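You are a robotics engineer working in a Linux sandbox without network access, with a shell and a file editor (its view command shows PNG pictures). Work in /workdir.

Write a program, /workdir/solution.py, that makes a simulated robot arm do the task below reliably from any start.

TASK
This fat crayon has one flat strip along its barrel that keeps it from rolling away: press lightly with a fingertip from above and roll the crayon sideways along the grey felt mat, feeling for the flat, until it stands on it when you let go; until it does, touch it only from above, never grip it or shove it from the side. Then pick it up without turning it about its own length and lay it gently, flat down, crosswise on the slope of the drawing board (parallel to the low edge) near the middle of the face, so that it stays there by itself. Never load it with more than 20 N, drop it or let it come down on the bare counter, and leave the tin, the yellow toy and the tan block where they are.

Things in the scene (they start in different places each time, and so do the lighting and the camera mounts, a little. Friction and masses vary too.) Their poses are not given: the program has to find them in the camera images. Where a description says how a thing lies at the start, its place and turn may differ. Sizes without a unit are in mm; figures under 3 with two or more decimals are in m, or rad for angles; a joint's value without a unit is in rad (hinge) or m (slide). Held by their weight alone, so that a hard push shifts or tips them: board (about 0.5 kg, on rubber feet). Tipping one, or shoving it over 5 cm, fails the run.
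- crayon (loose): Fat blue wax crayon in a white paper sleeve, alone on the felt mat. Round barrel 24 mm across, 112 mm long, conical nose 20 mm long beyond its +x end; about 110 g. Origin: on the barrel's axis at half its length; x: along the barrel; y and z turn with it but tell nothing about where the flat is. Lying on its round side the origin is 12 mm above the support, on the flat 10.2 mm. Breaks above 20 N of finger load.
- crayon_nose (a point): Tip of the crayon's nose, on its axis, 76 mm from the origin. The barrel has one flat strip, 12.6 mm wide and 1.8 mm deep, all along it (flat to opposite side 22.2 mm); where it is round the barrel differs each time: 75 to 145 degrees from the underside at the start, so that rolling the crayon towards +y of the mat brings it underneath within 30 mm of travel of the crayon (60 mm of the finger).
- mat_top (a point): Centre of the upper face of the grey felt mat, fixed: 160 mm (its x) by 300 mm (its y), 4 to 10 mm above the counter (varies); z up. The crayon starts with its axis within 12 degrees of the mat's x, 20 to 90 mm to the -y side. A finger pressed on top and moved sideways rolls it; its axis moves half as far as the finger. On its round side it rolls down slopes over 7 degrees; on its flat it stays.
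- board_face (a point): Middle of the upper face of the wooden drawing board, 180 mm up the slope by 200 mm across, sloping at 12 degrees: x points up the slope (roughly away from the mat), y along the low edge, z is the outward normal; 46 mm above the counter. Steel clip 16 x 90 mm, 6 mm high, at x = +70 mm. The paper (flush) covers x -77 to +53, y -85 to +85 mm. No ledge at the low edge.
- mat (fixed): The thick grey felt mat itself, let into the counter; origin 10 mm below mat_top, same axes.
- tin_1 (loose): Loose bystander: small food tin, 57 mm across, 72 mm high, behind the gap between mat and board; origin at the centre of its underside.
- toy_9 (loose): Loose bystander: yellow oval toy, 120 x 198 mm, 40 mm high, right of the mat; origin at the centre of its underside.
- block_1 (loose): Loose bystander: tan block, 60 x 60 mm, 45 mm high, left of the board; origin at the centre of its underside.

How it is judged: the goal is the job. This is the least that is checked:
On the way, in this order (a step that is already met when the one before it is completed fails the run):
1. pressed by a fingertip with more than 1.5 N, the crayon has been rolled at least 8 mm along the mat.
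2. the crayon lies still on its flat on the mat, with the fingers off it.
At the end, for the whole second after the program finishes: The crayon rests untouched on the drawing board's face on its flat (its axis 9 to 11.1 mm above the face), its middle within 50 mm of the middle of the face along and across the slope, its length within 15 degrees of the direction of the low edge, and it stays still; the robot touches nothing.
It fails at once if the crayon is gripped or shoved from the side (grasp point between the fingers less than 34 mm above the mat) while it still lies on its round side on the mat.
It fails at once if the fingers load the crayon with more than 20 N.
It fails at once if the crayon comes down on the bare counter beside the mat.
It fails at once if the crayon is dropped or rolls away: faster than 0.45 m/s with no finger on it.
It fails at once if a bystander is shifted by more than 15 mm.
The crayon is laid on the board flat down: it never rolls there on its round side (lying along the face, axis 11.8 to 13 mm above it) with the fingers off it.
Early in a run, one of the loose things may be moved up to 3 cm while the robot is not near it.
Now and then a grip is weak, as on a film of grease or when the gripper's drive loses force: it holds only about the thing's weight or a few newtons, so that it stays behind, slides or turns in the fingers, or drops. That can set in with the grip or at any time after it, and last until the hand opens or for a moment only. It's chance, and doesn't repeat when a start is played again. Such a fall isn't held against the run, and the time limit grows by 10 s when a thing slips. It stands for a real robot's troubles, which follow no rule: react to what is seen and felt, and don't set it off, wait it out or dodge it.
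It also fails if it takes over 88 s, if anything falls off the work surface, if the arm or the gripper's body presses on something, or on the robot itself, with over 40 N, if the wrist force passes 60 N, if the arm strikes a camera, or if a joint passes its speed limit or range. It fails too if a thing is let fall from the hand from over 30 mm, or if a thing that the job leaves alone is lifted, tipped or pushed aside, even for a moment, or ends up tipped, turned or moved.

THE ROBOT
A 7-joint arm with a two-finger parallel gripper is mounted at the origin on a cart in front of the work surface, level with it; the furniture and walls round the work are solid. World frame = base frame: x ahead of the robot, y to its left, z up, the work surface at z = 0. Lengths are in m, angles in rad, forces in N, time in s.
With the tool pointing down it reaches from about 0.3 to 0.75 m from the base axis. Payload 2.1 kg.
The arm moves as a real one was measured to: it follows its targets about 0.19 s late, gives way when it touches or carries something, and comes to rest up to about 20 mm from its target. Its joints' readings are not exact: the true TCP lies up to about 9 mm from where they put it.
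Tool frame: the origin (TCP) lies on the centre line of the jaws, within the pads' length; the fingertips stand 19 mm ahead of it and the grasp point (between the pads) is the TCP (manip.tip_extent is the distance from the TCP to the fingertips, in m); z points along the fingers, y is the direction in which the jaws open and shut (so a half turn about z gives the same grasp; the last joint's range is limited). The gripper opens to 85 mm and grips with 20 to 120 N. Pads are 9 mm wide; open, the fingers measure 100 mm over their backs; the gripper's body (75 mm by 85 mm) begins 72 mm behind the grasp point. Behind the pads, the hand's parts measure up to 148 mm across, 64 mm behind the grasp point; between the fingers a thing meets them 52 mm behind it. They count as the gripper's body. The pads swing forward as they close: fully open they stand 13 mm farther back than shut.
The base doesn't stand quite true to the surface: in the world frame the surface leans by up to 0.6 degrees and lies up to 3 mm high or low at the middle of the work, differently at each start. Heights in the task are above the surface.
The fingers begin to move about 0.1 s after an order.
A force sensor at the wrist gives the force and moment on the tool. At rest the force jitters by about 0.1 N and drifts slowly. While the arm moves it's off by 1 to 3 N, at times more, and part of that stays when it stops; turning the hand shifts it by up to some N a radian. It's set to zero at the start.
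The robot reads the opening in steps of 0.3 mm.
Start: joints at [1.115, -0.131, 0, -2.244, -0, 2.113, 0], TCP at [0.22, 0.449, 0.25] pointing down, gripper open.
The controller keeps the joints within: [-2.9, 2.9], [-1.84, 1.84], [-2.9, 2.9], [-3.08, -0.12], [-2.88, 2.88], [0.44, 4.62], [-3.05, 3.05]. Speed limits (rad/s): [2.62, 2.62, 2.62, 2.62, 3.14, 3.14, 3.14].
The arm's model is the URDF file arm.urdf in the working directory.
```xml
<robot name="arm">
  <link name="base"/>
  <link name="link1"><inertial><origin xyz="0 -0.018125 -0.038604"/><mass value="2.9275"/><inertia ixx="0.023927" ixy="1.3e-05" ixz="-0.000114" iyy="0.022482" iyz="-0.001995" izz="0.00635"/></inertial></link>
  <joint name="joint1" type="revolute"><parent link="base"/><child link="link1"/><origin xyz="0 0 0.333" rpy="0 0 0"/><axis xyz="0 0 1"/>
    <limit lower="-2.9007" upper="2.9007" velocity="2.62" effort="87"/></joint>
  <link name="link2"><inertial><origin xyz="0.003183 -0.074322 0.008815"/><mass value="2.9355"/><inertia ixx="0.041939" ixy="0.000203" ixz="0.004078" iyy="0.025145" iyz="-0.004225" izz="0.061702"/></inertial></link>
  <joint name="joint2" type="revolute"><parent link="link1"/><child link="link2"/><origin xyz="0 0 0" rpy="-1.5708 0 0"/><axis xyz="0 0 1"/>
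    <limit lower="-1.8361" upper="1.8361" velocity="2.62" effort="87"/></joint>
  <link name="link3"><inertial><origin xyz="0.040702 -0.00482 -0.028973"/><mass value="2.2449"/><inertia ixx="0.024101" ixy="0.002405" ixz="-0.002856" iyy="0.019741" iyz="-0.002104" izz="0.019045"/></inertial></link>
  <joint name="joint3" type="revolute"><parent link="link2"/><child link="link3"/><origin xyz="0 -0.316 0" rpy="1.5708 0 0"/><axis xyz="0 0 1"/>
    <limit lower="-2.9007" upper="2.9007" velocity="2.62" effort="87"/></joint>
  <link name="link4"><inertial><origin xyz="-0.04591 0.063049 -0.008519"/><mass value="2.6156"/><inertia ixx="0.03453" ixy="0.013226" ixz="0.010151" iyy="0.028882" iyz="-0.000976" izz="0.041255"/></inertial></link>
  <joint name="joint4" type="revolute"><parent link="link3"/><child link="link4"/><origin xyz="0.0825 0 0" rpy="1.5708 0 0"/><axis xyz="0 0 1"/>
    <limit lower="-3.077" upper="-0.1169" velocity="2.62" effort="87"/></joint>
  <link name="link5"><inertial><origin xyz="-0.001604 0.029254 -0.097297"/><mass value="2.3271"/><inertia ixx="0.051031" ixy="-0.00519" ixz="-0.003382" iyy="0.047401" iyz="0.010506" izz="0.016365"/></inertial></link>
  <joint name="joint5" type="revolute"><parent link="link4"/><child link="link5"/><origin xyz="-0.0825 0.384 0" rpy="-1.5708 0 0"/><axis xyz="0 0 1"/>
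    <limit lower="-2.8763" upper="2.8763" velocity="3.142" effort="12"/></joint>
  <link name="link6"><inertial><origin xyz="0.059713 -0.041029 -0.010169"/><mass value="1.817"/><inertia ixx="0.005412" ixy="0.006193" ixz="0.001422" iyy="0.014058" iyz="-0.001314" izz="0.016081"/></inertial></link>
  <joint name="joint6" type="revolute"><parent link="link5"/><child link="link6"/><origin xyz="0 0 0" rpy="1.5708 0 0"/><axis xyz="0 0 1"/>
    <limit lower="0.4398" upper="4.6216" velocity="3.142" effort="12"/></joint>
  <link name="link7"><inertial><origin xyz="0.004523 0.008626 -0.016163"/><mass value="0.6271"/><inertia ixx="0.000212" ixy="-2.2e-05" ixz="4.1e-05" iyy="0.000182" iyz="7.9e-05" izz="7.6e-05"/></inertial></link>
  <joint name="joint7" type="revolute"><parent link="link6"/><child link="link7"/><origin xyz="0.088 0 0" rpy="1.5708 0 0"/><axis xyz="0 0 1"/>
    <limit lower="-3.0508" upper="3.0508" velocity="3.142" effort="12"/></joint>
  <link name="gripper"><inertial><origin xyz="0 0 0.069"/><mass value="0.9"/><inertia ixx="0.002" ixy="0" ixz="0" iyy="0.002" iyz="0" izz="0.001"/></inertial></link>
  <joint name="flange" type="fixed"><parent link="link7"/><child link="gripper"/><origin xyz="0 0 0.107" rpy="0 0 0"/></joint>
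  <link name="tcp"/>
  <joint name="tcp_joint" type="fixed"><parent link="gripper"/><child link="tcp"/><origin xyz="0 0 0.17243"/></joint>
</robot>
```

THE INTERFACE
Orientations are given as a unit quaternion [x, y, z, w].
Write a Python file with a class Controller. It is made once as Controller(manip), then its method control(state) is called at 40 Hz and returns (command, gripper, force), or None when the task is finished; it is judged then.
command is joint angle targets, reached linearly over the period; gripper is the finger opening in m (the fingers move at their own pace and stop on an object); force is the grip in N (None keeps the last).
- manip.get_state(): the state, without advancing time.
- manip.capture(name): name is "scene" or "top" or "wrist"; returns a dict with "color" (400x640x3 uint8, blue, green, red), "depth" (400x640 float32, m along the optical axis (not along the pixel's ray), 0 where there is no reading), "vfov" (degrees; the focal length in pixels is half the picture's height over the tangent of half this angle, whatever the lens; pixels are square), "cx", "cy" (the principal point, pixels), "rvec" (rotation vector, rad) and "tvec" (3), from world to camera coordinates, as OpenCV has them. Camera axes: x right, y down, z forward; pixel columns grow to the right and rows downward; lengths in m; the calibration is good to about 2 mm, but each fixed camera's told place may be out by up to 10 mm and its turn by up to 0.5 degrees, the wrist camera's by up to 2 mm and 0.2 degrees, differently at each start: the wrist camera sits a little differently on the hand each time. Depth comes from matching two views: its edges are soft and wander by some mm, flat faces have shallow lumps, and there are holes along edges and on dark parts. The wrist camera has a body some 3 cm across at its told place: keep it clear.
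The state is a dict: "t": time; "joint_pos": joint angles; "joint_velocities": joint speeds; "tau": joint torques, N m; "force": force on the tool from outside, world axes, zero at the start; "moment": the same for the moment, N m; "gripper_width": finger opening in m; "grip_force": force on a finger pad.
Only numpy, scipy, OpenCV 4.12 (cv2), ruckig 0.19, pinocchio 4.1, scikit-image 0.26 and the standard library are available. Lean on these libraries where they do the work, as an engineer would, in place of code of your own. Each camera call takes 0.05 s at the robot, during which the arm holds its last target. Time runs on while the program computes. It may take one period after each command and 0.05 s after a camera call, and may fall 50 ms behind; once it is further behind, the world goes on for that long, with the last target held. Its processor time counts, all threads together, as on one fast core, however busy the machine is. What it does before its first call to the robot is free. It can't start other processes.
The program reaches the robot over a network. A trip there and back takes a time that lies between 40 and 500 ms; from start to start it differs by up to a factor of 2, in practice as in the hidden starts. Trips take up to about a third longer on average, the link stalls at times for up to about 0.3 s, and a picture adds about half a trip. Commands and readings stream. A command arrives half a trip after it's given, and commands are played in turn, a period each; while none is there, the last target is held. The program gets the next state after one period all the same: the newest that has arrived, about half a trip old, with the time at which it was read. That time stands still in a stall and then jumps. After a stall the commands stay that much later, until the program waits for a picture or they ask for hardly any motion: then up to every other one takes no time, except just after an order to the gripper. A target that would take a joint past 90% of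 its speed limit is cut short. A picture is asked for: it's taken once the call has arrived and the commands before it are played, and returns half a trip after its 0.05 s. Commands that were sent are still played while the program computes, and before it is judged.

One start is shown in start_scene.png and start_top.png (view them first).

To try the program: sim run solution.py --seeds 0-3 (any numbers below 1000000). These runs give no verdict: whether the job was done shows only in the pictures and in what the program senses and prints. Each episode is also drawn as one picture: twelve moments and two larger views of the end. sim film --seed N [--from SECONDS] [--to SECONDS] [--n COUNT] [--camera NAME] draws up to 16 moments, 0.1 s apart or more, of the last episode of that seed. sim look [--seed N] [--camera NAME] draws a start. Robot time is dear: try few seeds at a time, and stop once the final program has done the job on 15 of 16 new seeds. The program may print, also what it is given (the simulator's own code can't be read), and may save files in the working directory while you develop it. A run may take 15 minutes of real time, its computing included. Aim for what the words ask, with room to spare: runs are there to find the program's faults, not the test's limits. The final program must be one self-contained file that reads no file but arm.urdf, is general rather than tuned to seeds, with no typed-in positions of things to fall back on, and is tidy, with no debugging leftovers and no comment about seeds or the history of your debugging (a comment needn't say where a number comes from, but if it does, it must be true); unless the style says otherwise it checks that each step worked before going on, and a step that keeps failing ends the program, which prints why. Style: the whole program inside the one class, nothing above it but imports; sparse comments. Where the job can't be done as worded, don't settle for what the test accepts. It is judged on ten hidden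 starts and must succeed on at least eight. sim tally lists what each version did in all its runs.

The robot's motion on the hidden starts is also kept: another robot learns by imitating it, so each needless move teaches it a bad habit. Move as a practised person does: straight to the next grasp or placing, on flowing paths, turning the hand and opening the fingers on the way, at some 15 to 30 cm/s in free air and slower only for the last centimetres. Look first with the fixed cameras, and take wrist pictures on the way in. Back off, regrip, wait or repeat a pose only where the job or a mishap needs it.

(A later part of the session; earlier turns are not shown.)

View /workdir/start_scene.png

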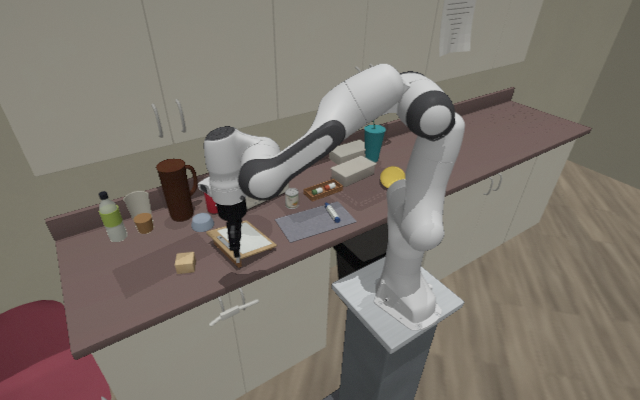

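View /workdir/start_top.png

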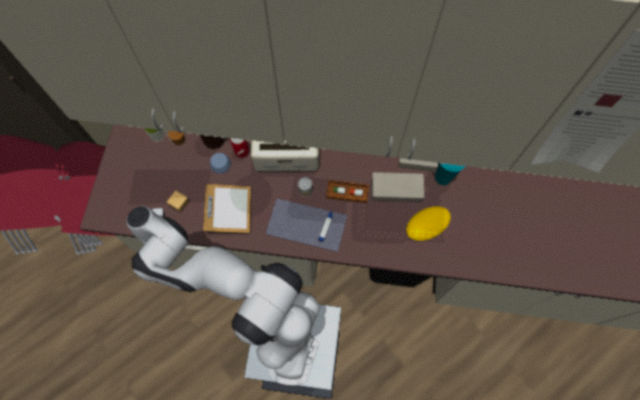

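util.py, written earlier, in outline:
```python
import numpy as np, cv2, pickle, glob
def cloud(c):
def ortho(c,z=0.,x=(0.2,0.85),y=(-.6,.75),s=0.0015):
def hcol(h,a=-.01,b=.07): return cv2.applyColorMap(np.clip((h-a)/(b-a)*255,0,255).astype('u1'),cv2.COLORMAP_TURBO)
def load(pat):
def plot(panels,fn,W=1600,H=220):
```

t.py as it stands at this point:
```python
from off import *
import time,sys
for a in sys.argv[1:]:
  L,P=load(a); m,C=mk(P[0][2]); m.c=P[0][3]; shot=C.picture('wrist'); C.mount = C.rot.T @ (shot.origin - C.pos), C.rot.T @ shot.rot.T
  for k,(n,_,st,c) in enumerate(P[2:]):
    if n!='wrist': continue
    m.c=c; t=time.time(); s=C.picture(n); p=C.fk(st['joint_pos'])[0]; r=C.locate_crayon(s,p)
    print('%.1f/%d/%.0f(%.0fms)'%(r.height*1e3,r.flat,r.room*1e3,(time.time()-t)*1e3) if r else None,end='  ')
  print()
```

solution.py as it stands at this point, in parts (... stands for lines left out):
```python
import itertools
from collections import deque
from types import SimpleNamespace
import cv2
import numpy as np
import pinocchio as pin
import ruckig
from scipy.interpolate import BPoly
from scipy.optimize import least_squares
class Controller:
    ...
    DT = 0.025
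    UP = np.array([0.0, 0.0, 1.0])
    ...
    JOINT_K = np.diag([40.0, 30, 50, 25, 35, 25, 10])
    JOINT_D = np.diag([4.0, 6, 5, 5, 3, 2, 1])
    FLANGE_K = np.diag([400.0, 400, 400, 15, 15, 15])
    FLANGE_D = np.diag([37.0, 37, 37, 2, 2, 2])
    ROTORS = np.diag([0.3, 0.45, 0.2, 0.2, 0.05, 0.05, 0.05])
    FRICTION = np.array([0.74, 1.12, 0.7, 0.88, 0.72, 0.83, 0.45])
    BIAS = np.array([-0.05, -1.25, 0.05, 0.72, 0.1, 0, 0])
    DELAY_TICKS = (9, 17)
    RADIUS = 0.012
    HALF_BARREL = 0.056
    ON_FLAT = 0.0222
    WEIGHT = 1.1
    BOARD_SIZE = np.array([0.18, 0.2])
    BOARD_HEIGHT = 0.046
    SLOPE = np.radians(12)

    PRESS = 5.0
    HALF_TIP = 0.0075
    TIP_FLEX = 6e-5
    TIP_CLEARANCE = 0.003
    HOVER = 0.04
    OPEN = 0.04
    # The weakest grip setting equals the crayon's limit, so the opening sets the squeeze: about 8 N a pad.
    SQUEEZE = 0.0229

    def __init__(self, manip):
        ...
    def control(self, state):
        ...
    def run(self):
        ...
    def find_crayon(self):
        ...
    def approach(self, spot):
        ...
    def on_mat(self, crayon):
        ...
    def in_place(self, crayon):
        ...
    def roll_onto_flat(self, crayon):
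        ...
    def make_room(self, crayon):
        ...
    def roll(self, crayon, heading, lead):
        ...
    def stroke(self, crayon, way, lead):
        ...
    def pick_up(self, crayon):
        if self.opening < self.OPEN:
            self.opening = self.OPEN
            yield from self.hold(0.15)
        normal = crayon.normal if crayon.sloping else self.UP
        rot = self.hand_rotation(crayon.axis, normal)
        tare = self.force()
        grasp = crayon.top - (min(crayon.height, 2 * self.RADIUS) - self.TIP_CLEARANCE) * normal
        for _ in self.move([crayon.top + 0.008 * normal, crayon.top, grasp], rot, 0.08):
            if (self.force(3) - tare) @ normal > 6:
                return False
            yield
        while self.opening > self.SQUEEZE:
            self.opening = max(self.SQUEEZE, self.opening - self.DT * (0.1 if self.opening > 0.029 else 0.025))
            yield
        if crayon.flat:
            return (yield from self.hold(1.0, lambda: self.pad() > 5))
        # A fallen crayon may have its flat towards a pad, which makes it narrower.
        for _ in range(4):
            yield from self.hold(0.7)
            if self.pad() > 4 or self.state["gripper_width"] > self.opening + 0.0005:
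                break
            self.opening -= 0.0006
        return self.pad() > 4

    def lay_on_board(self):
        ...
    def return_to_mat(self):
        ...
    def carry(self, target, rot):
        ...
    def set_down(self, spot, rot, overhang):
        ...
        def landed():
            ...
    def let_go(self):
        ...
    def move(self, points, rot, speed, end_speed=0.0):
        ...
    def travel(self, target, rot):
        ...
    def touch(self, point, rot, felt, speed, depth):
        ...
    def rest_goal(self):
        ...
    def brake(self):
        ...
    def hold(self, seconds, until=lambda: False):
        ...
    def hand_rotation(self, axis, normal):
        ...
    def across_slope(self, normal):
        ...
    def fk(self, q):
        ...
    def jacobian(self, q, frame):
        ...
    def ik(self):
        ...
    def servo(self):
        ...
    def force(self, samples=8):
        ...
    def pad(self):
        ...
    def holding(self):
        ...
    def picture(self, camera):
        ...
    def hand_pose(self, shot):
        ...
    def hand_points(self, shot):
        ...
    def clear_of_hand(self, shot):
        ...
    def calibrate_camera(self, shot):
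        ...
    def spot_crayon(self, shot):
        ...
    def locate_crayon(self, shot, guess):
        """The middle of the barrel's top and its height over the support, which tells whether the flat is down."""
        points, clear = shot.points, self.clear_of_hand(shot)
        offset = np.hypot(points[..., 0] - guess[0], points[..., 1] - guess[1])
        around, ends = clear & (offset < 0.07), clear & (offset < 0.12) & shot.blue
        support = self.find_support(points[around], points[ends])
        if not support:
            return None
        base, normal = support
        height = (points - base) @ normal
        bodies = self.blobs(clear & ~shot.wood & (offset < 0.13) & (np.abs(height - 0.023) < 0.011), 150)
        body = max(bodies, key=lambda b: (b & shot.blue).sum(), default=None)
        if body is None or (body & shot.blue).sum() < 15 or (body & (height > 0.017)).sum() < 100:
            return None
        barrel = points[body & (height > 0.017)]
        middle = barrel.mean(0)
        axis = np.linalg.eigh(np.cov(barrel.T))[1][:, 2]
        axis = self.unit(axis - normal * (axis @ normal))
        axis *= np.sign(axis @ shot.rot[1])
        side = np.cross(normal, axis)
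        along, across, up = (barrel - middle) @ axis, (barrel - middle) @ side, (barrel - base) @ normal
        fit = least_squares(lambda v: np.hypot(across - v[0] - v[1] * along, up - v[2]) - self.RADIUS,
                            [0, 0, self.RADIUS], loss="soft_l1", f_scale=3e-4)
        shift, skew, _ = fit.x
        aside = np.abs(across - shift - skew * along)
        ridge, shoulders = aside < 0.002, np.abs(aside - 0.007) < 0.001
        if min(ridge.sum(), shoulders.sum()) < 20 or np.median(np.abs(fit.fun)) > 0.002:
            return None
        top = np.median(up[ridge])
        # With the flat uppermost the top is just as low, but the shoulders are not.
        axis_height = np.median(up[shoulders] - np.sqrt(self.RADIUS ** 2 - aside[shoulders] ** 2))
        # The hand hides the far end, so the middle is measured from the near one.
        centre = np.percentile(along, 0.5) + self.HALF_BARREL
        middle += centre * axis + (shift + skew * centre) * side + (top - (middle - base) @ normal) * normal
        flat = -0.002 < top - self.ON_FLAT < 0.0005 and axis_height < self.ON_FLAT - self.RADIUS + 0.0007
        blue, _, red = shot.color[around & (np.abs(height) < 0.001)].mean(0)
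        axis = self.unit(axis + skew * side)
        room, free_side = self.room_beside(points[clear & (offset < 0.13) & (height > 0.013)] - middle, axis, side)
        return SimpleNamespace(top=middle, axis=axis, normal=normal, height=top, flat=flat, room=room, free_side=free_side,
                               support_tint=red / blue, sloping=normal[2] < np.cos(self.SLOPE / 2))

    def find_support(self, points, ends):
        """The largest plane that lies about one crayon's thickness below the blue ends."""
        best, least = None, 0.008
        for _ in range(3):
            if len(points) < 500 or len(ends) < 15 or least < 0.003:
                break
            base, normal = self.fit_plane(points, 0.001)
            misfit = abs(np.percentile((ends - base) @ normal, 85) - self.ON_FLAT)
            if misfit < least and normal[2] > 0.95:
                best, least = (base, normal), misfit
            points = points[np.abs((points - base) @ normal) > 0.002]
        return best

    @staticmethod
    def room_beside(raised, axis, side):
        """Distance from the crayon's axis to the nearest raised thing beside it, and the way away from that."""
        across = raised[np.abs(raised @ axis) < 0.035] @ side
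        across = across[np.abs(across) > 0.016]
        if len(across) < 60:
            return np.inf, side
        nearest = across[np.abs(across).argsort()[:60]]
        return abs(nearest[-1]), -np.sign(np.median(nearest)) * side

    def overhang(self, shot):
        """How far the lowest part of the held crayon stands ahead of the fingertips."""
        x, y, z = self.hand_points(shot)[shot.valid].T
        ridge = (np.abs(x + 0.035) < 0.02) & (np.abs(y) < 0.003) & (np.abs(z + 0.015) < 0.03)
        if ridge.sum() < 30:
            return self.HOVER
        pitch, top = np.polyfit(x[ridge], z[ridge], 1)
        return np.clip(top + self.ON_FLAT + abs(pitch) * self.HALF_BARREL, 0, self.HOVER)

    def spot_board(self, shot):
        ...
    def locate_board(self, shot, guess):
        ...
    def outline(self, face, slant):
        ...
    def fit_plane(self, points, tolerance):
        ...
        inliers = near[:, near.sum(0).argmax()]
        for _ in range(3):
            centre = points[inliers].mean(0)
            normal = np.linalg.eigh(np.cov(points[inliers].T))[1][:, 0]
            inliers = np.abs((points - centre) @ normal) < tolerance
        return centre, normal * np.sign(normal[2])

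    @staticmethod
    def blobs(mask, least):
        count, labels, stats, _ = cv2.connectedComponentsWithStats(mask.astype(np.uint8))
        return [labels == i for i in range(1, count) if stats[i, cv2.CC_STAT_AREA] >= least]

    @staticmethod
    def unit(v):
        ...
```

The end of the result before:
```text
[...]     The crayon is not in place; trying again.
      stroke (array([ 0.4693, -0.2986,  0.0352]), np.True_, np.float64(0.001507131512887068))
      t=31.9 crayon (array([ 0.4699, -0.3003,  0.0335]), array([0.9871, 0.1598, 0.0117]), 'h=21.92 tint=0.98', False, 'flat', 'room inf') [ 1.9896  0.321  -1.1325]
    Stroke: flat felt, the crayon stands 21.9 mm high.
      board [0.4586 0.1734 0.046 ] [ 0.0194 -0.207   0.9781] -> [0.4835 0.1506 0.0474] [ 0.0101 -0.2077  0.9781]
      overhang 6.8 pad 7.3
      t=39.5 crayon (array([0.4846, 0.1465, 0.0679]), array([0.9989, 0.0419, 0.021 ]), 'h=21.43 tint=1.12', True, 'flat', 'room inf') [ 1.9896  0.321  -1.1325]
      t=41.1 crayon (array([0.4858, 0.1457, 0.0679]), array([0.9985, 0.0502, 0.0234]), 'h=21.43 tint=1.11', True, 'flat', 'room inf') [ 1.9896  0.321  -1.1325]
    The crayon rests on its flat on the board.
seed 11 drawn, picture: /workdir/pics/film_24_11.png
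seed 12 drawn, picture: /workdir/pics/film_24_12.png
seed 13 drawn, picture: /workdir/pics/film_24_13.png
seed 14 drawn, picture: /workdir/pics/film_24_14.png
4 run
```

```bash
cd /workdir; cat > pk.py <<'E'
from util import *
import sys,itertools
for a in sys.argv[1:]:
  L,P=load(a); F=np.linalg.norm(L['force'],axis=1); out=[]
  for tag,g in itertools.groupby(range(len(F)),lambda i:L['tag'][i]):
    g=list(g)
    if F[g].max()>7 or L['grip_force'][g].max()>8.5: out.append('%s@%.1f F%.1f pad%.1f'%(tag,L['t'][g][F[g].argmax()],F[g].max(),L['grip_force'][g].max()))
  print(a,out)
E
python3 pk.py 1936 1937 1940 1941; python3 -c "
from util import *
L,P=load('1941'); t,i=np.unique(L['t'],return_index=True); p=L['p'][i]; v=np.linalg.norm(np.gradient(p,t,axis=0),axis=1); k=t<14
k2=t>30
plot([('speed',t[k],v[k]),('z',t[k],p[k,2]),('speed',t[k2],v[k2]),('z',t[k2],p[k2,2]),('F',t[k2],L['force'][i][k2]),('qc-qd',t[k],(L['qc']-L['qd'])[i][k])],'a.png')"
```

View /workdir/a.png

```text
1936 ['make_room/roll/stroke/stroke@19.8 F7.9 pad3.6', 'make_room/roll/stroke/stroke@23.6 F9.3 pad4.2']
1937 ['make_room/roll/stroke/stroke@20.9 F9.1 pad4.3', 'make_room/roll/stroke/stroke@23.2 F7.3 pad3.3', 'make_room/roll/stroke/stroke@27.2 F7.5 pad3.4', 'roll_onto_flat/roll/stroke/stroke@48.3 F10.4 pad4.6', 'roll_onto_flat/roll@49.3 F7.6 pad3.3', 'roll_onto_flat/roll/stroke/stroke@55.6 F7.1 pad3.4']
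1940 ['roll_onto_flat/roll/stroke/stroke@10.7 F9.9 pad4.5', 'pick_up@21.3 F11.4 pad6.2', 'pick_up/hold@22.1 F13.9 pad11.3', 'return_to_mat/carry@22.4 F13.4 pad11.3', 'roll_onto_flat/roll/stroke/stroke@35.5 F8.8 pad4.1']
1941 ['pick_up@21.2 F12.7 pad7.3', 'pick_up/hold@21.6 F14.7 pad13.8', 'return_to_mat/carry@22.2 F12.8 pad13.7', 'roll_onto_flat/roll/stroke/stroke@31.0 F7.0 pad3.5']
```

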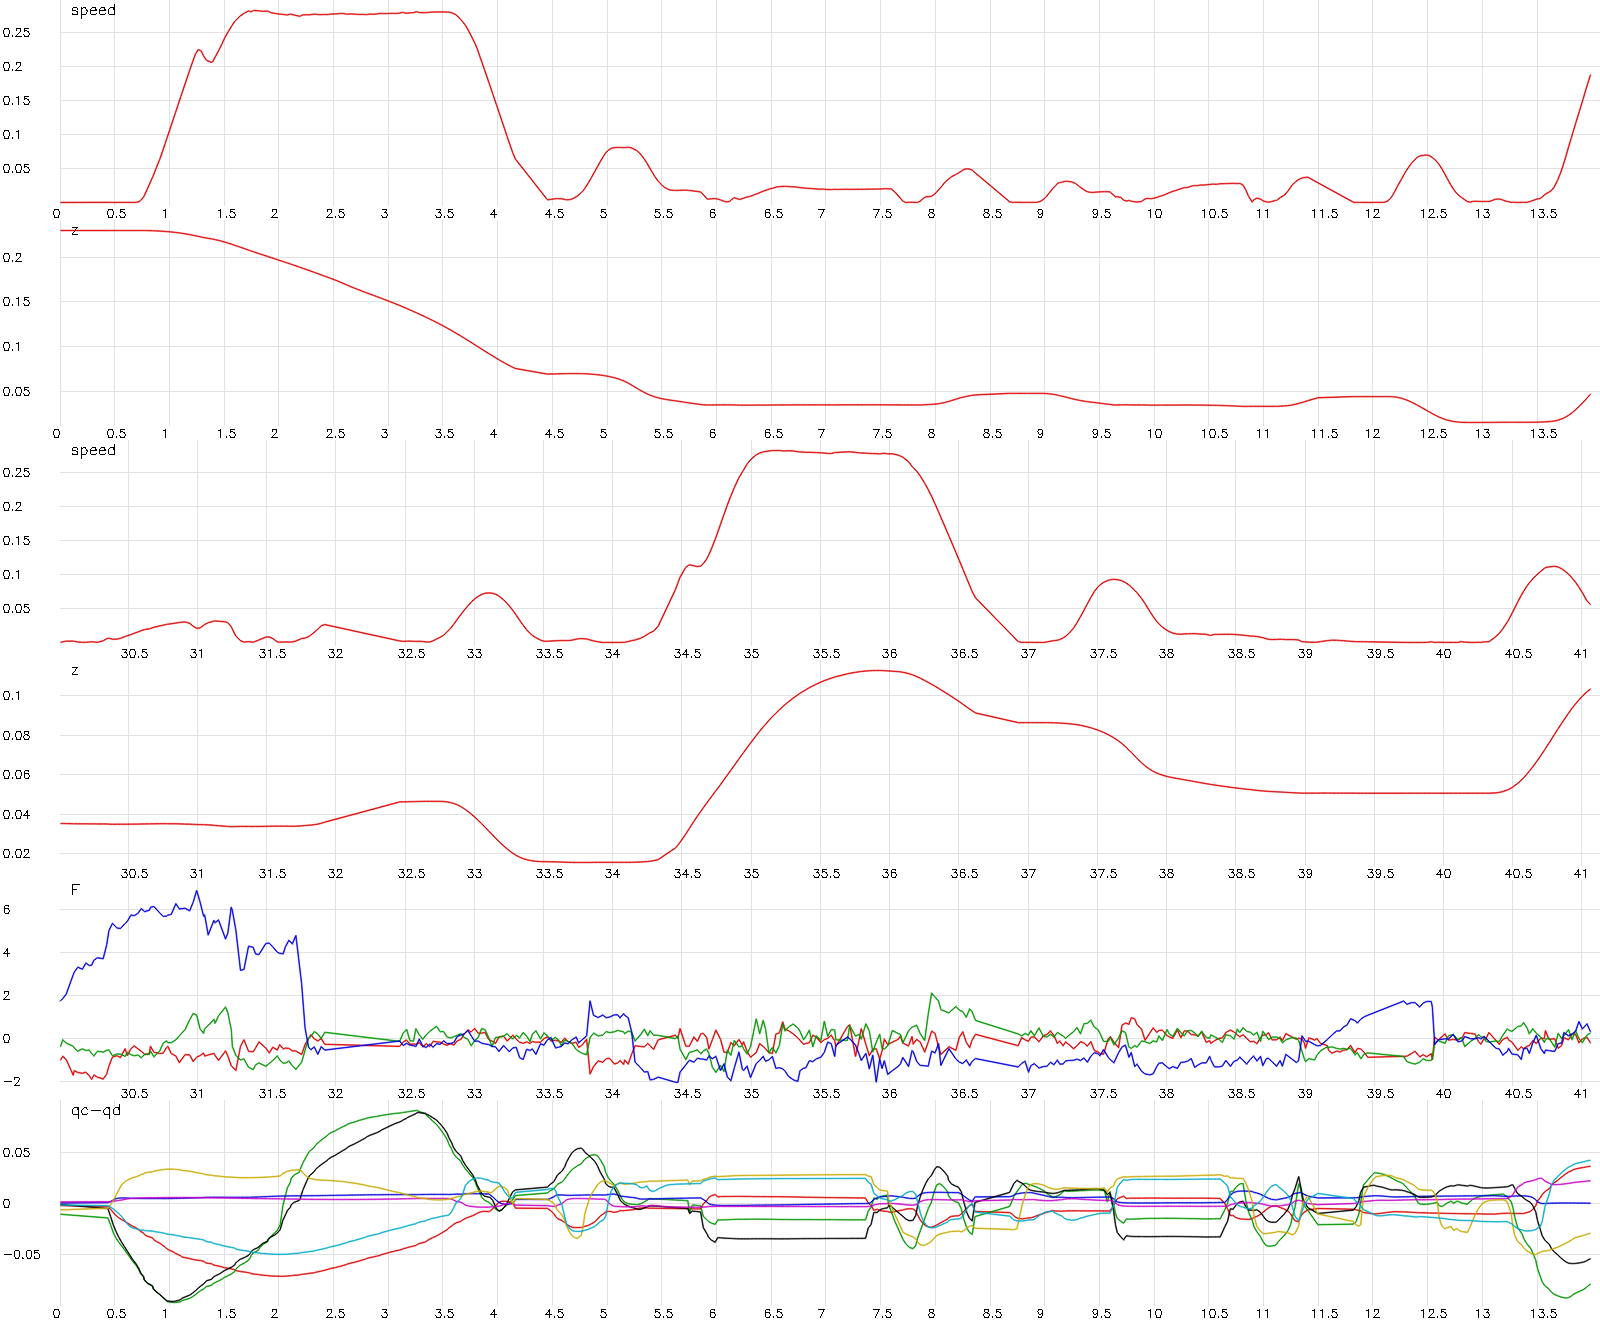

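```bash
cd /workdir; python3 - <<'E'
s=open('/workdir/solution.py').read()
def rep(a,b):
    global s
    assert s.count(a)==1,(a,s.count(a)); s=s.replace(a,b)
def between(a,b,new):
    global s
    i=s.index(a); j=s.index(b,i); s=s[:i]+new+s[j:]
between("        axis = self.unit(axis + skew * side)\n","    def find_support",'''        crayon = SimpleNamespace(top=middle, axis=self.unit(axis + skew * side), normal=normal, height=top, flat=flat,
                                 support_tint=red / blue, sloping=normal[2] < np.cos(self.SLOPE / 2))
        self.survey_sides(crayon, points[clear & (offset < 0.13)])
        return crayon

''')
between("    @staticmethod\n    def room_beside","    def overhang",'''    def survey_sides(self, crayon, points):
        """Note what the fingers would meet beside the crayon: a low step, or something that leaves no room."""
        side = np.cross(crayon.normal, crayon.axis)
        along, across, height = ((points - crayon.top) @ np.column_stack([crayon.axis, side, crayon.normal])).T
        height += crayon.height
        beside = (np.abs(along) < 0.035) & (np.abs(across) > 0.016)
        under_fingers = height[beside & (np.abs(across) < 0.028)]
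        crayon.step = np.clip(np.percentile(np.r_[under_fingers, 0], 85) - 0.001, 0, 0.007)
        crayon.room, crayon.free_side = np.inf, side
        nearest = sorted(across[beside & (height > 0.013)], key=abs)[:60]
        if len(nearest) == 60:
            crayon.room, crayon.free_side = abs(nearest[-1]), -np.sign(np.median(nearest)) * side

''')
rep("(min(crayon.height, 2 * self.RADIUS) - self.TIP_CLEARANCE)","(min(crayon.height, 2 * self.RADIUS) - crayon.step - self.TIP_CLEARANCE)")
rep("TIP_CLEARANCE = 0.003","TIP_CLEARANCE = 0.0025")
open('/workdir/solution.py','w').write(s)
E
sed -i "s/r.room\*1e3,(time.time()-t)\*1e3/r.room*1e3,r.step*1e3/; s/(%.0fms)/(%.1f)/" t.py; python3 t.py 1940 1941 1937 1229 1641; awk 'length>120{print FILENAME": "FNR": "length}' solution.py; cat solution.py
```

```text
23.7/0/inf(0.0)  23.6/0/inf(0.0)  21.9/1/inf(0.0)  None  20.4/1/40(1.2)  None  22.0/0/inf(0.0)  23.6/0/inf(0.0)  23.7/0/inf(0.0)  22.0/1/inf(0.0)  None  21.4/1/inf(0.0)  21.4/1/inf(0.0)  
23.7/0/inf(0.0)  23.7/0/inf(0.0)  21.9/1/inf(0.0)  None  23.7/0/inf(7.0)  None  23.6/0/inf(0.0)  21.9/1/inf(0.0)  None  21.5/1/inf(0.0)  21.4/1/inf(0.0)  
23.6/0/inf(0.0)  23.7/0/inf(0.0)  21.9/1/inf(0.0)  None  23.5/0/16(7.0)  23.5/0/16(7.0)  22.5/0/24(7.0)  22.3/1/35(0.0)  None  23.2/0/inf(0.0)  23.1/0/inf(0.0)  None  23.5/0/inf(0.0)  22.0/0/inf(0.0)  23.7/0/inf(0.0)  23.7/0/inf(0.0)  21.9/1/inf(0.0)  None  21.4/1/inf(0.0)  21.4/1/inf(0.0)  
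None  None  
23.8/0/inf(0.0)  21.9/1/inf(0.0)  None  21.6/1/inf(0.0)  21.5/1/inf(0.0)  
solution.py: 204: 121
solution.py: 406: 121
import itertools
from collections import deque
from types import SimpleNamespace

import cv2
import numpy as np
import pinocchio as pin
import ruckig
from scipy.interpolate import BPoly
from scipy.optimize import least_squares


class Controller:
    """Rolls the crayon onto its flat by feel and lays it on the drawing board.

    Hand positions are those of the shut fingertips. The job is a generator that yields once a period.
    """

    DT = 0.025
    UP = np.array([0.0, 0.0, 1.0])

    # Servo model of the arm, from its joint torque readings.
    JOINT_K = np.diag([40.0, 30, 50, 25, 35, 25, 10])
    JOINT_D = np.diag([4.0, 6, 5, 5, 3, 2, 1])
    FLANGE_K = np.diag([400.0, 400, 400, 15, 15, 15])
    FLANGE_D = np.diag([37.0, 37, 37, 2, 2, 2])
    ROTORS = np.diag([0.3, 0.45, 0.2, 0.2, 0.05, 0.05, 0.05])
    FRICTION = np.array([0.74, 1.12, 0.7, 0.88, 0.72, 0.83, 0.45])
    BIAS = np.array([-0.05, -1.25, 0.05, 0.72, 0.1, 0, 0])
    DELAY_TICKS = (9, 17)

    RADIUS = 0.012
    HALF_BARREL = 0.056
    ON_FLAT = 0.0222
    WEIGHT = 1.1
    BOARD_SIZE = np.array([0.18, 0.2])
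    BOARD_HEIGHT = 0.046
    SLOPE = np.radians(12)

    PRESS = 5.0
    HALF_TIP = 0.0075
    TIP_FLEX = 6e-5
    TIP_CLEARANCE = 0.0025
    HOVER = 0.04
    OPEN = 0.04
    # The weakest grip setting equals the crayon's limit, so the opening sets the squeeze: about 8 N a pad.
    SQUEEZE = 0.0229

    def __init__(self, manip):
        cv2.setNumThreads(1)
        self.manip = manip
        self.model = pin.buildModelFromUrdf("arm.urdf")
        self.data = self.model.createData()
        self.tcp = self.model.getFrameId("tcp")
        self.flange = self.model.getFrameId("gripper")
        self.rng = np.random.default_rng(0)
        self.rows, self.cols = np.mgrid[:400, :640].astype(np.float32)
        self.tip = manip.tip_extent
        self.state = manip.get_state()
        self.q = np.array(self.state["joint_pos"], float)
        self.pos, self.rot = self.fk(self.q)
        self.goal, self.goal_rot = self.pos, self.rot
        self.lookout = self.pos, self.rot
        self.past = deque([self.q] * self.DELAY_TICKS[1], self.DELAY_TICKS[1])
        self.forces = deque(maxlen=8)
        self.dq = np.zeros(7)
        self.assist = np.zeros(7)
        self.trim = self.BIAS.copy()
        self.push = np.zeros(3)
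        self.give = None
        self.opening = 0.085
        self.mount = None
        self.camera_error = np.zeros(3)
        self.board = None
        self.home = None
        self.job = self.run()

    def control(self, state):
        self.state = state
        self.pos, self.rot = self.fk(state["joint_pos"])
        self.forces.append(np.array(state["force"]))
        try:
            next(self.job)
            return self.servo(), self.opening, 20.0
        except StopIteration:
            return None
        except RuntimeError as why:
            print("Stopped:", why)
            return None

    # The job

    def run(self):
        wrist = self.picture("wrist")
        self.mount = self.rot.T @ (wrist.origin - self.pos), self.rot.T @ wrist.rot.T
        top = self.picture("top")
        self.board = self.spot_board(top) or self.spot_board(self.picture("scene"))
        if not self.board:
            raise RuntimeError("the drawing board is not in sight")
        self.opening = 0.0
        self.home = crayon = yield from self.approach(self.spot_crayon(top))
        for _ in range(5):
            if not self.on_mat(crayon):
                crayon = yield from self.make_room(crayon)
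            if not crayon.flat and self.on_mat(crayon):
                crayon = yield from self.roll_onto_flat(crayon)
            if (yield from self.pick_up(crayon)):
                if not (crayon.flat and (yield from self.lay_on_board())):
                    yield from self.return_to_mat()
            yield from self.let_go()
            crayon = yield from self.find_crayon()
            if self.in_place(crayon):
                print("The crayon rests on its flat on the board.")
                return
            print("The crayon is not in place; trying again.")
        raise RuntimeError("the crayon could not be laid on the board")

    def find_crayon(self):
        shot = self.picture("wrist")
        crayon = self.locate_crayon(shot, self.pos)
        if crayon and np.linalg.norm((crayon.top - self.pos)[:2]) < 0.03 and crayon.axis @ self.rot[:, 0] > 0.95:
            return crayon
        return (yield from self.approach(self.spot_crayon(shot)))

    def approach(self, spot):
        """Bring the hand over the crayon and measure it; without a rough spot, look for one first."""
        for _ in range(3):
            spot = spot or self.spot_crayon(self.picture("top")) or self.spot_crayon(self.picture("scene"))
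            if not spot:
                yield from self.travel(*self.lookout)
                continue
            middle, axis = spot
            hover = np.r_[middle[:2], max(middle[2], 0.03) + self.HOVER]
            yield from self.travel(hover, self.hand_rotation(axis, self.UP))
            shot = self.picture("wrist")
            if not self.home:
                self.calibrate_camera(shot)
            crayon = self.locate_crayon(shot, middle)
            if crayon:
                return crayon
            spot = self.spot_crayon(shot)
        raise RuntimeError("the crayon is not in sight")

    def on_mat(self, crayon):
        return not crayon.sloping and abs(crayon.support_tint / self.home.support_tint - 1) < 0.12

    def in_place(self, crayon):
        middle, normal = self.board
        low_edge = self.unit(np.cross(normal, self.UP))
        return (crayon.flat and crayon.sloping and np.linalg.norm((crayon.top - middle)[:2]) < 0.04
                and abs(crayon.axis @ low_edge) > np.cos(np.radians(10)))

    def roll_onto_flat(self, crayon):
        """The fingertip is too short for a half turn, so it may take more than one stroke."""
        heading = self.unit((self.board[0] - self.home.top) * [1, 1, 0])
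        if (crayon.top - self.home.top) @ heading > 0.07:
            heading = -heading
        turned_back = False
        for _ in range(7):
            crayon, sunk = yield from self.roll(crayon, heading, self.HALF_TIP)
            if crayon.flat:
                return crayon
            rolled_past = sunk > 0.0013 and crayon.height > 2 * self.RADIUS - 0.0007
            if rolled_past and not turned_back:
                heading, turned_back = -heading, True
        raise RuntimeError("the crayon does not settle on its flat")

    def make_room(self, crayon):
        """Roll a fallen crayon away from whatever leaves no room for a finger beside it."""
        for _ in range(5):
            if crayon.sloping or crayon.room > self.OPEN / 2 + 0.01:
                return crayon
            crayon, _ = yield from self.roll(crayon, crayon.free_side, np.clip(crayon.room - 0.015, 0, self.HALF_TIP))
        raise RuntimeError("there is no room to grip the crayon")

    def roll(self, crayon, heading, lead):
        """One stroke, then a look from where the next stroke or the grasp will start."""
        way = self.unit(np.cross(self.UP, crayon.axis))
        way *= np.sign(way @ heading)
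        top, felt, sunk = yield from self.stroke(crayon, way, lead)
        above = top + 0.012 * self.UP - (0 if felt else lead) * way
        for share in self.move([self.goal + 0.014 * self.UP, above], self.goal_rot, 0.1):
            if felt and share > 0.4:
                self.opening = self.OPEN
            yield
        crayon = self.locate_crayon(self.picture("wrist"), top) or (yield from self.find_crayon())
        print(f"Stroke: flat {'felt' if felt else 'not felt'}, the crayon stands {crayon.height * 1e3:.1f} mm high.")
        return crayon, sunk

    def stroke(self, crayon, way, lead):
        """Roll until the flat lets the finger sink or the fingertip runs out.

        Returns where the crayon's top now is, whether the flat was felt, and how far the finger sank.
        """
        if self.opening > 0:
            self.opening = 0.0
            yield from self.hold(1.5, lambda: self.state["gripper_width"] < 0.015)
        rot = self.hand_rotation(crayon.axis, self.UP)
        if not (yield from self.touch(crayon.top - lead * way, rot, lambda: self.pad() > 0.25, 0.014, 0.006)):
            return crayon.top, False, 0.0
        self.rest_goal()
        start = self.pos
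        if crayon is self.home:
            self.camera_error += self.mount[1].T @ self.rot.T @ self.UP * np.clip((crayon.top - start)[2], -0.004, 0.004)
        end = (2 * crayon.top - start) @ way + 2 * self.HALF_TIP - 0.001
        self.give, press, speed = 0.0, self.PRESS - 1, 0.0
        highest, sunk, felt, stopping = -np.inf, 0.0, False, 0
        for _ in range(200):
            load = 2 * self.pad()
            if (self.pos - start) @ way > 0.003:
                height = self.pos[2] + self.TIP_FLEX * load
                highest = max(highest, height)
                sunk = max(sunk, highest - height)
                felt = felt or sunk > 0.0006 or load < 0.5
                self.give = -0.0004 * max(self.PRESS + 1 - load, 0)
            stopping += bool(stopping or felt or self.goal @ way > end)
            if stopping > 8:
                break
            waiting = stopping or (self.goal - self.pos) @ way > 0.012
            speed += np.clip((0 if waiting else 0.02) - speed, -0.007, 0.004)
            press = np.clip(press + 0.8 * self.DT * (self.PRESS - load), 2, 7)
            self.goal = self.goal + speed * self.DT * way
            self.push = -press * self.UP
            yield
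        self.push, self.give = np.zeros(3), None
        return crayon.top + (self.goal - start) @ way / 2 * way, felt, sunk

    def pick_up(self, crayon):
        if self.opening < self.OPEN:
            self.opening = self.OPEN
            yield from self.hold(0.15)
        normal = crayon.normal if crayon.sloping else self.UP
        rot = self.hand_rotation(crayon.axis, normal)
        tare = self.force()
        grasp = crayon.top - (min(crayon.height, 2 * self.RADIUS) - crayon.step - self.TIP_CLEARANCE) * normal
        for _ in self.move([crayon.top + 0.008 * normal, crayon.top, grasp], rot, 0.08):
            if (self.force(3) - tare) @ normal > 6:
                return False
            yield
        while self.opening > self.SQUEEZE:
            self.opening = max(self.SQUEEZE, self.opening - self.DT * (0.1 if self.opening > 0.029 else 0.025))
            yield
        if crayon.flat:
            return (yield from self.hold(1.0, lambda: self.pad() > 5))
        # A fallen crayon may have its flat towards a pad, which makes it narrower.
        for _ in range(4):
            yield from self.hold(0.7)
            if self.pad() > 4 or self.state["gripper_width"] > self.opening + 0.0005:
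                break
            self.opening -= 0.0006
        return self.pad() > 4

    def lay_on_board(self):
        """True once the held crayon stands on its flat on the board."""
        middle, normal = self.board
        if not (yield from self.carry(middle + self.HOVER * normal, self.across_slope(normal))):
            return False
        shot = self.picture("wrist")
        self.board = self.locate_board(shot, middle) or self.board
        middle, normal = self.board
        for _ in range(2):
            if not (yield from self.set_down(middle, self.across_slope(normal), self.overhang(shot))):
                return False
            shot = self.picture("wrist")
            crayon = self.locate_crayon(shot, middle)
            if crayon and crayon.flat:
                return True
        return False

    def return_to_mat(self):
        spot = self.home.top - self.home.height * self.UP
        rot = self.hand_rotation(self.home.axis, self.UP)
        if self.holding() and (yield from self.carry(spot + self.HOVER * self.UP, rot)):
            yield from self.set_down(spot, rot, self.overhang(self.picture("wrist")))

    def carry(self, target, rot):
        self.push = self.WEIGHT * self.UP
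        for _ in range(3):
            for _ in self.travel(target, rot):
                if not self.holding():
                    break
                yield
            else:
                return True
            yield from self.brake()
            if not self.holding():
                break
        print("The crayon slipped from the fingers.")
        return False

    def set_down(self, spot, rot, overhang):
        normal, tare = -rot[:, 2], self.force()
        lowest = spot + overhang * normal

        def landed():
            return (self.force(3) - tare) @ normal > (2 if (self.pos - lowest) @ normal < 0.003 else 5)

        if not (yield from self.touch(lowest, rot, lambda: landed() or not self.holding(), 0.009, overhang + 0.008)):
            return False
        self.rest_goal()
        self.push = np.zeros(3)
        yield from self.hold(0.1)
        return self.holding()

    def let_go(self):
        self.opening, self.push = self.OPEN, np.zeros(3)
        yield from self.hold(1.5, lambda: self.state["gripper_width"] > 0.028)
        rise = self.HOVER + 0.02 if self.pos[2] < 0.065 else 0.01
        yield from self.move([self.goal - rise * self.goal_rot[:, 2]], self.goal_rot, 0.15)

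    # Motion

    def move(self, points, rot, speed, end_speed=0.0):
        """Follow the Bezier curve from the present goal with the given control points."""
        curve = BPoly(np.array([self.goal, *points])[:, None], [0, 1])
        knots = np.linspace(0, 1, 2000)
        arc = np.r_[0, np.cumsum(np.linalg.norm(np.diff(curve(knots), axis=0), axis=1))]
        start_rot = self.goal_rot
        turn = pin.log3(rot @ start_rot.T)
        length = max(arc[-1], 0.15 * np.linalg.norm(turn), 1e-3)
        plan, timing = ruckig.InputParameter(1), ruckig.Trajectory(1)
        plan.target_position, plan.target_velocity = [length], [end_speed]
        plan.max_velocity, plan.max_acceleration, plan.max_jerk = [speed], [0.5], [1.6]
        ruckig.Ruckig(1).calculate(plan, timing)
        for t in np.linspace(0, timing.duration, int(timing.duration / self.DT) + 2)[1:]:
            share = np.clip(timing.at_time(t)[0][0] / length, 0, 1)
< truncated lines 334-371 >
...hare * step
            yield

    def hold(self, seconds, until=lambda: False):
        for _ in range(round(seconds / self.DT)):
            if until():
                return True
            yield
        return until()

    def hand_rotation(self, axis, normal):
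        """Fingers against the normal and jaws across the axis, with the camera on the robot's side."""
        x = self.unit(axis - normal * (axis @ normal))
        x = x if x[0] > 0 else -x
        return np.column_stack([x, np.cross(x, normal), -normal])

    def across_slope(self, normal):
        return self.hand_rotation(np.cross(normal, self.UP), normal)

    def fk(self, q):
        pin.framesForwardKinematics(self.model, self.data, np.asarray(q, float))
        pose = self.data.oMf[self.tcp]
        return pose.translation + self.tip * pose.rotation[:, 2], pose.rotation.copy()

    def jacobian(self, q, frame):
        return pin.computeFrameJacobian(self.model, self.data, q, frame, pin.LOCAL_WORLD_ALIGNED).copy()

    def ik(self):
        """Joints for the goal with the third joint kept still, the fingertips' Jacobian and its inverse."""
        q = self.q.copy()
        for _ in range(2):
            pos, rot = self.fk(q)
            jac = self.jacobian(q, self.tcp)
            jac[:3] -= pin.skew(self.tip * rot[:, 2]) @ jac[3:]
            inverse = np.linalg.inv(np.vstack([jac, np.eye(7)[2]]))[:, :6]
            q += inverse @ np.r_[self.goal - pos, pin.log3(self.goal_rot @ rot.T)]
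        return q, jac, inverse

    def servo(self):
        """Joint targets that put the fingertips on the goal despite the arm's lag and friction."""
        q, jac, inverse = self.ik()
        dq = (q - self.q) / self.DT
        if np.abs(dq).max() > 2 or (q != np.clip(q, self.model.lowerPositionLimit, self.model.upperPositionLimit)).any():
            raise RuntimeError("the pose is out of the arm's reach")
        # The target is built round the previous goal, where speed and acceleration are known from both sides.
        angle, speed, acceleration = self.q, (dq + self.dq) / 2, np.clip((dq - self.dq) / self.DT, -3, 3)
        # The link's delay varies, so the reading is compared with the nearest goal it may be answering.
        errors = np.array(self.past)[:-self.DELAY_TICKS[0]] - self.state["joint_pos"]
        error = errors[np.linalg.norm(errors, axis=1).argmin()]
        self.q, self.dq = q, dq
        self.past.append(q)
        # While pressing, the height is left to the contact and only the wish to give way downward counts.
        give = np.zeros(7)
        if self.give is not None:
            error = error - inverse[:, 2] * (jac[2] @ error)
            give = inverse[:, 2] * self.give

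        flange = self.jacobian(q, self.flange)
        stiffness = self.JOINT_K + flange.T @ self.FLANGE_K @ flange
        damping = self.JOINT_D + flange.T @ self.FLANGE_D @ flange
        inertia = pin.crba(self.model, self.data, q) + self.ROTORS
        if np.abs(q - self.past[0]).max() < 0.04:
            self.trim += 0.6 * self.DT * np.diag(stiffness) * np.clip(error, -0.004, 0.004)
            self.trim = np.clip(self.trim, self.BIAS - self.FRICTION / 2, self.BIAS + self.FRICTION / 2)
        slide = 0.9 * self.FRICTION * np.clip(dq / 0.01 + (error + give) / 0.003, -1, 1)
        self.assist += 0.5 * (slide + jac[:3].T @ self.push - self.assist)
        return angle + np.linalg.solve(stiffness, inertia @ acceleration + damping @ speed + self.assist + self.trim)

    # Touch

    def force(self, samples=8):
        return np.mean(list(self.forces)[-samples:], axis=0)

    def pad(self):
        return self.state["grip_force"]

    def holding(self):
        return self.pad() > 0.2

    # Vision

    def picture(self, camera):
        raw = self.manip.capture(camera)
        self.past.extend([self.q] * self.past.maxlen)
        depth, rot = raw["depth"], cv2.Rodrigues(np.asarray(raw["rvec"], float))[0]
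        shot = SimpleNamespace(color=raw["color"], depth=depth, valid=depth > 0, rot=rot, origin=-rot.T @ raw["tvec"],
                               focal=200 / np.tan(np.radians(raw["vfov"]) / 2), centre=(raw["cx"], raw["cy"]))
        if camera == "wrist":
            shot.origin -= self.camera_error @ rot
        rays = np.dstack([self.cols - raw["cx"], self.rows - raw["cy"], np.full_like(depth, shot.focal)])
        shot.points = rays * (depth / shot.focal)[..., None] @ rot + shot.origin
        blue, green, red = cv2.split(shot.color.astype(np.float32) + 8)
        shot.blue = (blue > 1.35 * red) & (blue > 1.2 * green) & shot.valid
        shot.wood = red > 1.4 * blue
        return shot

    def hand_pose(self, shot):
        rot = shot.rot.T @ self.mount[1].T
        return shot.origin + self.camera_error @ shot.rot - rot @ self.mount[0], rot

    def hand_points(self, shot):
        tips, rot = self.hand_pose(shot)
        return (shot.points - tips) @ rot

    def clear_of_hand(self, shot):
        local = self.hand_points(shot)
        hand = shot.valid & (local[..., 2] < np.where(local[..., 0] > -0.016, 0.002, -0.04))
        return shot.valid & (cv2.dilate(hand.astype(np.uint8), np.ones((7, 7))) == 0)

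    def calibrate_camera(self, shot):
        """Take out the sideways error of the wrist camera's told place, by the dark seam between the shut pads."""
        tips, rot = self.hand_pose(shot)
        across, back = np.meshgrid(np.linspace(-0.004, 0.004, 81), np.linspace(-0.02, -0.006, 15))
        seen = (np.dstack([np.full_like(back, -0.005), across, back]) @ rot.T + tips - shot.origin) @ shot.rot.T
        pixels = (seen[..., :2] / seen[..., 2:] * shot.focal + shot.centre).astype(np.float32)
        grey = cv2.remap(shot.color[..., 1], pixels, None, cv2.INTER_LINEAR).mean(0)
        dark = np.clip((grey.min() + grey.max()) / 2 - grey, 0, None) + 1e-6
        shift = -np.average(across[0], weights=dark)
        self.camera_error[0] += shift
        shot.origin -= shift * shot.rot[0]
        shot.points -= shift * shot.rot[0]

    def spot_crayon(self, shot):
        """Rough middle and direction of the crayon, from its two blue ends."""
        ends = [shot.points[end] for end in self.blobs(shot.blue & (np.abs(shot.points[..., 2] - 0.035) < 0.06), 4)]
        ends = [(len(end), np.median(end, axis=0)) for end in ends if end[:, :2].std(0).max() < 0.015]
        pairs = [(min(m, n), a, b) for (m, a), (n, b) in itertools.combinations(ends, 2)
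                 if 0.085 < np.linalg.norm(a - b) < 0.135]
        if not pairs:
            return None
        _, a, b = max(pairs, key=lambda pair: pair[0])
        return (a + b) / 2, self.unit((b - a) * [1, 1, 0])

    def locate_crayon(self, shot, guess):
        """The middle of the barrel's top and its height over the support, which tells whether the flat is down."""
        points, clear = shot.points, self.clear_of_hand(shot)
        offset = np.hypot(points[..., 0] - guess[0], points[..., 1] - guess[1])
        around, ends = clear & (offset < 0.07), clear & (offset < 0.12) & shot.blue
        support = self.find_support(points[around], points[ends])
        if not support:
            return None
        base, normal = support
        height = (points - base) @ normal
        bodies = self.blobs(clear & ~shot.wood & (offset < 0.13) & (np.abs(height - 0.023) < 0.011), 150)
        body = max(bodies, key=lambda b: (b & shot.blue).sum(), default=None)
        if body is None or (body & shot.blue).sum() < 15 or (body & (height > 0.017)).sum() < 100:
            return None
        barrel = points[body & (height > 0.017)]
        middle = barrel.mean(0)
        axis = np.linalg.eigh(np.cov(barrel.T))[1][:, 2]
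        axis = self.unit(axis - normal * (axis @ normal))
        axis *= np.sign(axis @ shot.rot[1])
        side = np.cross(normal, axis)
        along, across, up = (barrel - middle) @ axis, (barrel - middle) @ side, (barrel - base) @ normal
        fit = least_squares(lambda v: np.hypot(across - v[0] - v[1] * along, up - v[2]) - self.RADIUS,
                            [0, 0, self.RADIUS], loss="soft_l1", f_scale=3e-4)
        shift, skew, _ = fit.x
        aside = np.abs(across - shift - skew * along)
        ridge, shoulders = aside < 0.002, np.abs(aside - 0.007) < 0.001
        if min(ridge.sum(), shoulders.sum()) < 20 or np.median(np.abs(fit.fun)) > 0.002:
            return None
        top = np.median(up[ridge])
        # With the flat uppermost the top is just as low, but the shoulders are not.
        axis_height = np.median(up[shoulders] - np.sqrt(self.RADIUS ** 2 - aside[shoulders] ** 2))
        # The hand hides the far end, so the middle is measured from the near one.
        centre = np.percentile(along, 0.5) + self.HALF_BARREL
        middle += centre * axis + (shift + skew * centre) * side + (top - (middle - base) @ normal) * normal
        flat = -0.002 < top - self.ON_FLAT < 0.0005 and axis_height < self.ON_FLAT - self.RADIUS + 0.0007
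        blue, _, red = shot.color[around & (np.abs(height) < 0.001)].mean(0)
        crayon = SimpleNamespace(top=middle, axis=self.unit(axis + skew * side), normal=normal, height=top, flat=flat,
                                 support_tint=red / blue, sloping=normal[2] < np.cos(self.SLOPE / 2))
        self.survey_sides(crayon, points[clear & (offset < 0.13)])
        return crayon

    def find_support(self, points, ends):
        """The largest plane that lies about one crayon's thickness below the blue ends."""
        best, least = None, 0.008
        for _ in range(3):
            if len(points) < 500 or len(ends) < 15 or least < 0.003:
                break
            base, normal = self.fit_plane(points, 0.001)
            misfit = abs(np.percentile((ends - base) @ normal, 85) - self.ON_FLAT)
            if misfit < least and normal[2] > 0.95:
                best, least = (base, normal), misfit
            points = points[np.abs((points - base) @ normal) > 0.002]
        return best

    def survey_sides(self, crayon, points):
        """Note what the fingers would meet beside the crayon: a low step, or something that leaves no room."""
        side = np.cross(crayon.normal, crayon.axis)
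        along, across, height = ((points - crayon.top) @ np.column_stack([crayon.axis, side, crayon.normal])).T
        height += crayon.height
        beside = (np.abs(along) < 0.035) & (np.abs(across) > 0.016)
        under_fingers = height[beside & (np.abs(across) < 0.028)]
        crayon.step = np.clip(np.percentile(np.r_[under_fingers, 0], 85) - 0.001, 0, 0.007)
        crayon.room, crayon.free_side = np.inf, side
        nearest = sorted(across[beside & (height > 0.013)], key=abs)[:60]
        if len(nearest) == 60:
            crayon.room, crayon.free_side = abs(nearest[-1]), -np.sign(np.median(nearest)) * side

    def overhang(self, shot):
        """How far the lowest part of the held crayon stands ahead of the fingertips."""
        x, y, z = self.hand_points(shot)[shot.valid].T
        ridge = (np.abs(x + 0.035) < 0.02) & (np.abs(y) < 0.003) & (np.abs(z + 0.015) < 0.03)
        if ridge.sum() < 30:
            return self.HOVER
        pitch, top = np.polyfit(x[ridge], z[ridge], 1)
        return np.clip(top + self.ON_FLAT + abs(pitch) * self.HALF_BARREL, 0, self.HOVER)

    def spot_board(self, shot):
        """Rough middle and normal of the one broad patch that slopes like the board."""
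        points = shot.points
        nearby = shot.valid & (np.hypot(points[..., 0], points[..., 1]) < 0.85)
        level = nearby & (np.abs(points[..., 2]) < 0.03)
        base, up = self.fit_plane(points[level], 0.008)
        height = cv2.medianBlur(np.where(nearby, (points - base) @ up, 0).astype(np.float32), 5)
        size = int(0.1 * shot.focal / np.median(shot.depth[level]))
        disc = cv2.getStructuringElement(cv2.MORPH_ELLIPSE, (size, size))
        raised = cv2.morphologyEx((np.abs(height - self.BOARD_HEIGHT) < 0.031).astype(np.uint8), cv2.MORPH_OPEN, disc)
        best, least = None, 0.25
        for patch in self.blobs(raised, 1):
            face = points[patch & nearby]
            _, slant = self.fit_plane(face, 0.01)
            middle, sides, normal = self.outline(face, slant)
            misfit = abs(np.arccos(slant @ up) - self.SLOPE) + 2 * np.abs(np.sort(sides) - self.BOARD_SIZE).sum()
            if misfit < least:
                best, least = (np.r_[middle, self.BOARD_HEIGHT], normal), misfit
        return best

    def locate_board(self, shot, guess):
        points, clear = shot.points, self.clear_of_hand(shot)
        offset = np.hypot(points[..., 0] - guess[0], points[..., 1] - guess[1])
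        if (clear & (offset < 0.07)).sum() < 500:
            return None
        base, slant = self.fit_plane(points[clear & (offset < 0.07)], 0.0015)
        flush = clear & (offset < 0.2) & (np.abs((points - base) @ slant) < 0.003)
        flush = cv2.morphologyEx(cv2.medianBlur(flush.astype(np.uint8), 5), cv2.MORPH_OPEN, np.ones((9, 9)))
        patches = self.blobs(flush, 5000)
        if not patches or abs(np.arccos(slant[2]) - self.SLOPE) > np.radians(4):
            return None
        face = points[max(patches, key=np.sum) & clear]
        middle, _, normal = self.outline(face, slant)
        across = self.across_slope(normal)[:2, 0]
        middle = middle + (np.percentile((face[:, :2] - middle) @ across, 0.2) + self.BOARD_SIZE[1] / 2) * across
        return np.r_[middle, base[2] - (middle - base[:2]) @ slant[:2] / slant[2]], normal

    def outline(self, face, slant):
        """Middle and sides of the board's face seen from above, and its normal, squared to its edges."""
        middle, sides, angle = cv2.minAreaRect(face[:, :2].astype(np.float32))
        angles = np.radians(angle + np.arange(0, 360, 90))
        downhill = max(np.column_stack([np.cos(angles), np.sin(angles)]), key=lambda way: way @ slant[:2])
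        return np.array(middle), sides, np.r_[np.sin(self.SLOPE) * downhill, np.cos(self.SLOPE)]

    def fit_plane(self, points, tolerance):
        points = points[self.rng.integers(len(points), size=1500)]
        trios = points[self.rng.integers(len(points), size=(60, 3))]
        normals = np.cross(trios[:, 1] - trios[:, 0], trios[:, 2] - trios[:, 0])
        sizes = np.linalg.norm(normals, axis=1)
        near = np.abs(points @ normals.T - (trios[:, 0] * normals).sum(1)) < tolerance * sizes
        inliers = near[:, near.sum(0).argmax()]
        for _ in range(3):
            centre = points[inliers].mean(0)
            normal = np.linalg.eigh(np.cov(points[inliers].T))[1][:, 0]
            inliers = np.abs((points - centre) @ normal) < tolerance
        return centre, normal * np.sign(normal[2])

    @staticmethod
    def blobs(mask, least):
        count, labels, stats, _ = cv2.connectedComponentsWithStats(mask.astype(np.uint8))
        return [labels == i for i in range(1, count) if stats[i, cv2.CC_STAT_AREA] >= least]

    @staticmethod
    def unit(v):
        return v / np.linalg.norm(v)
```

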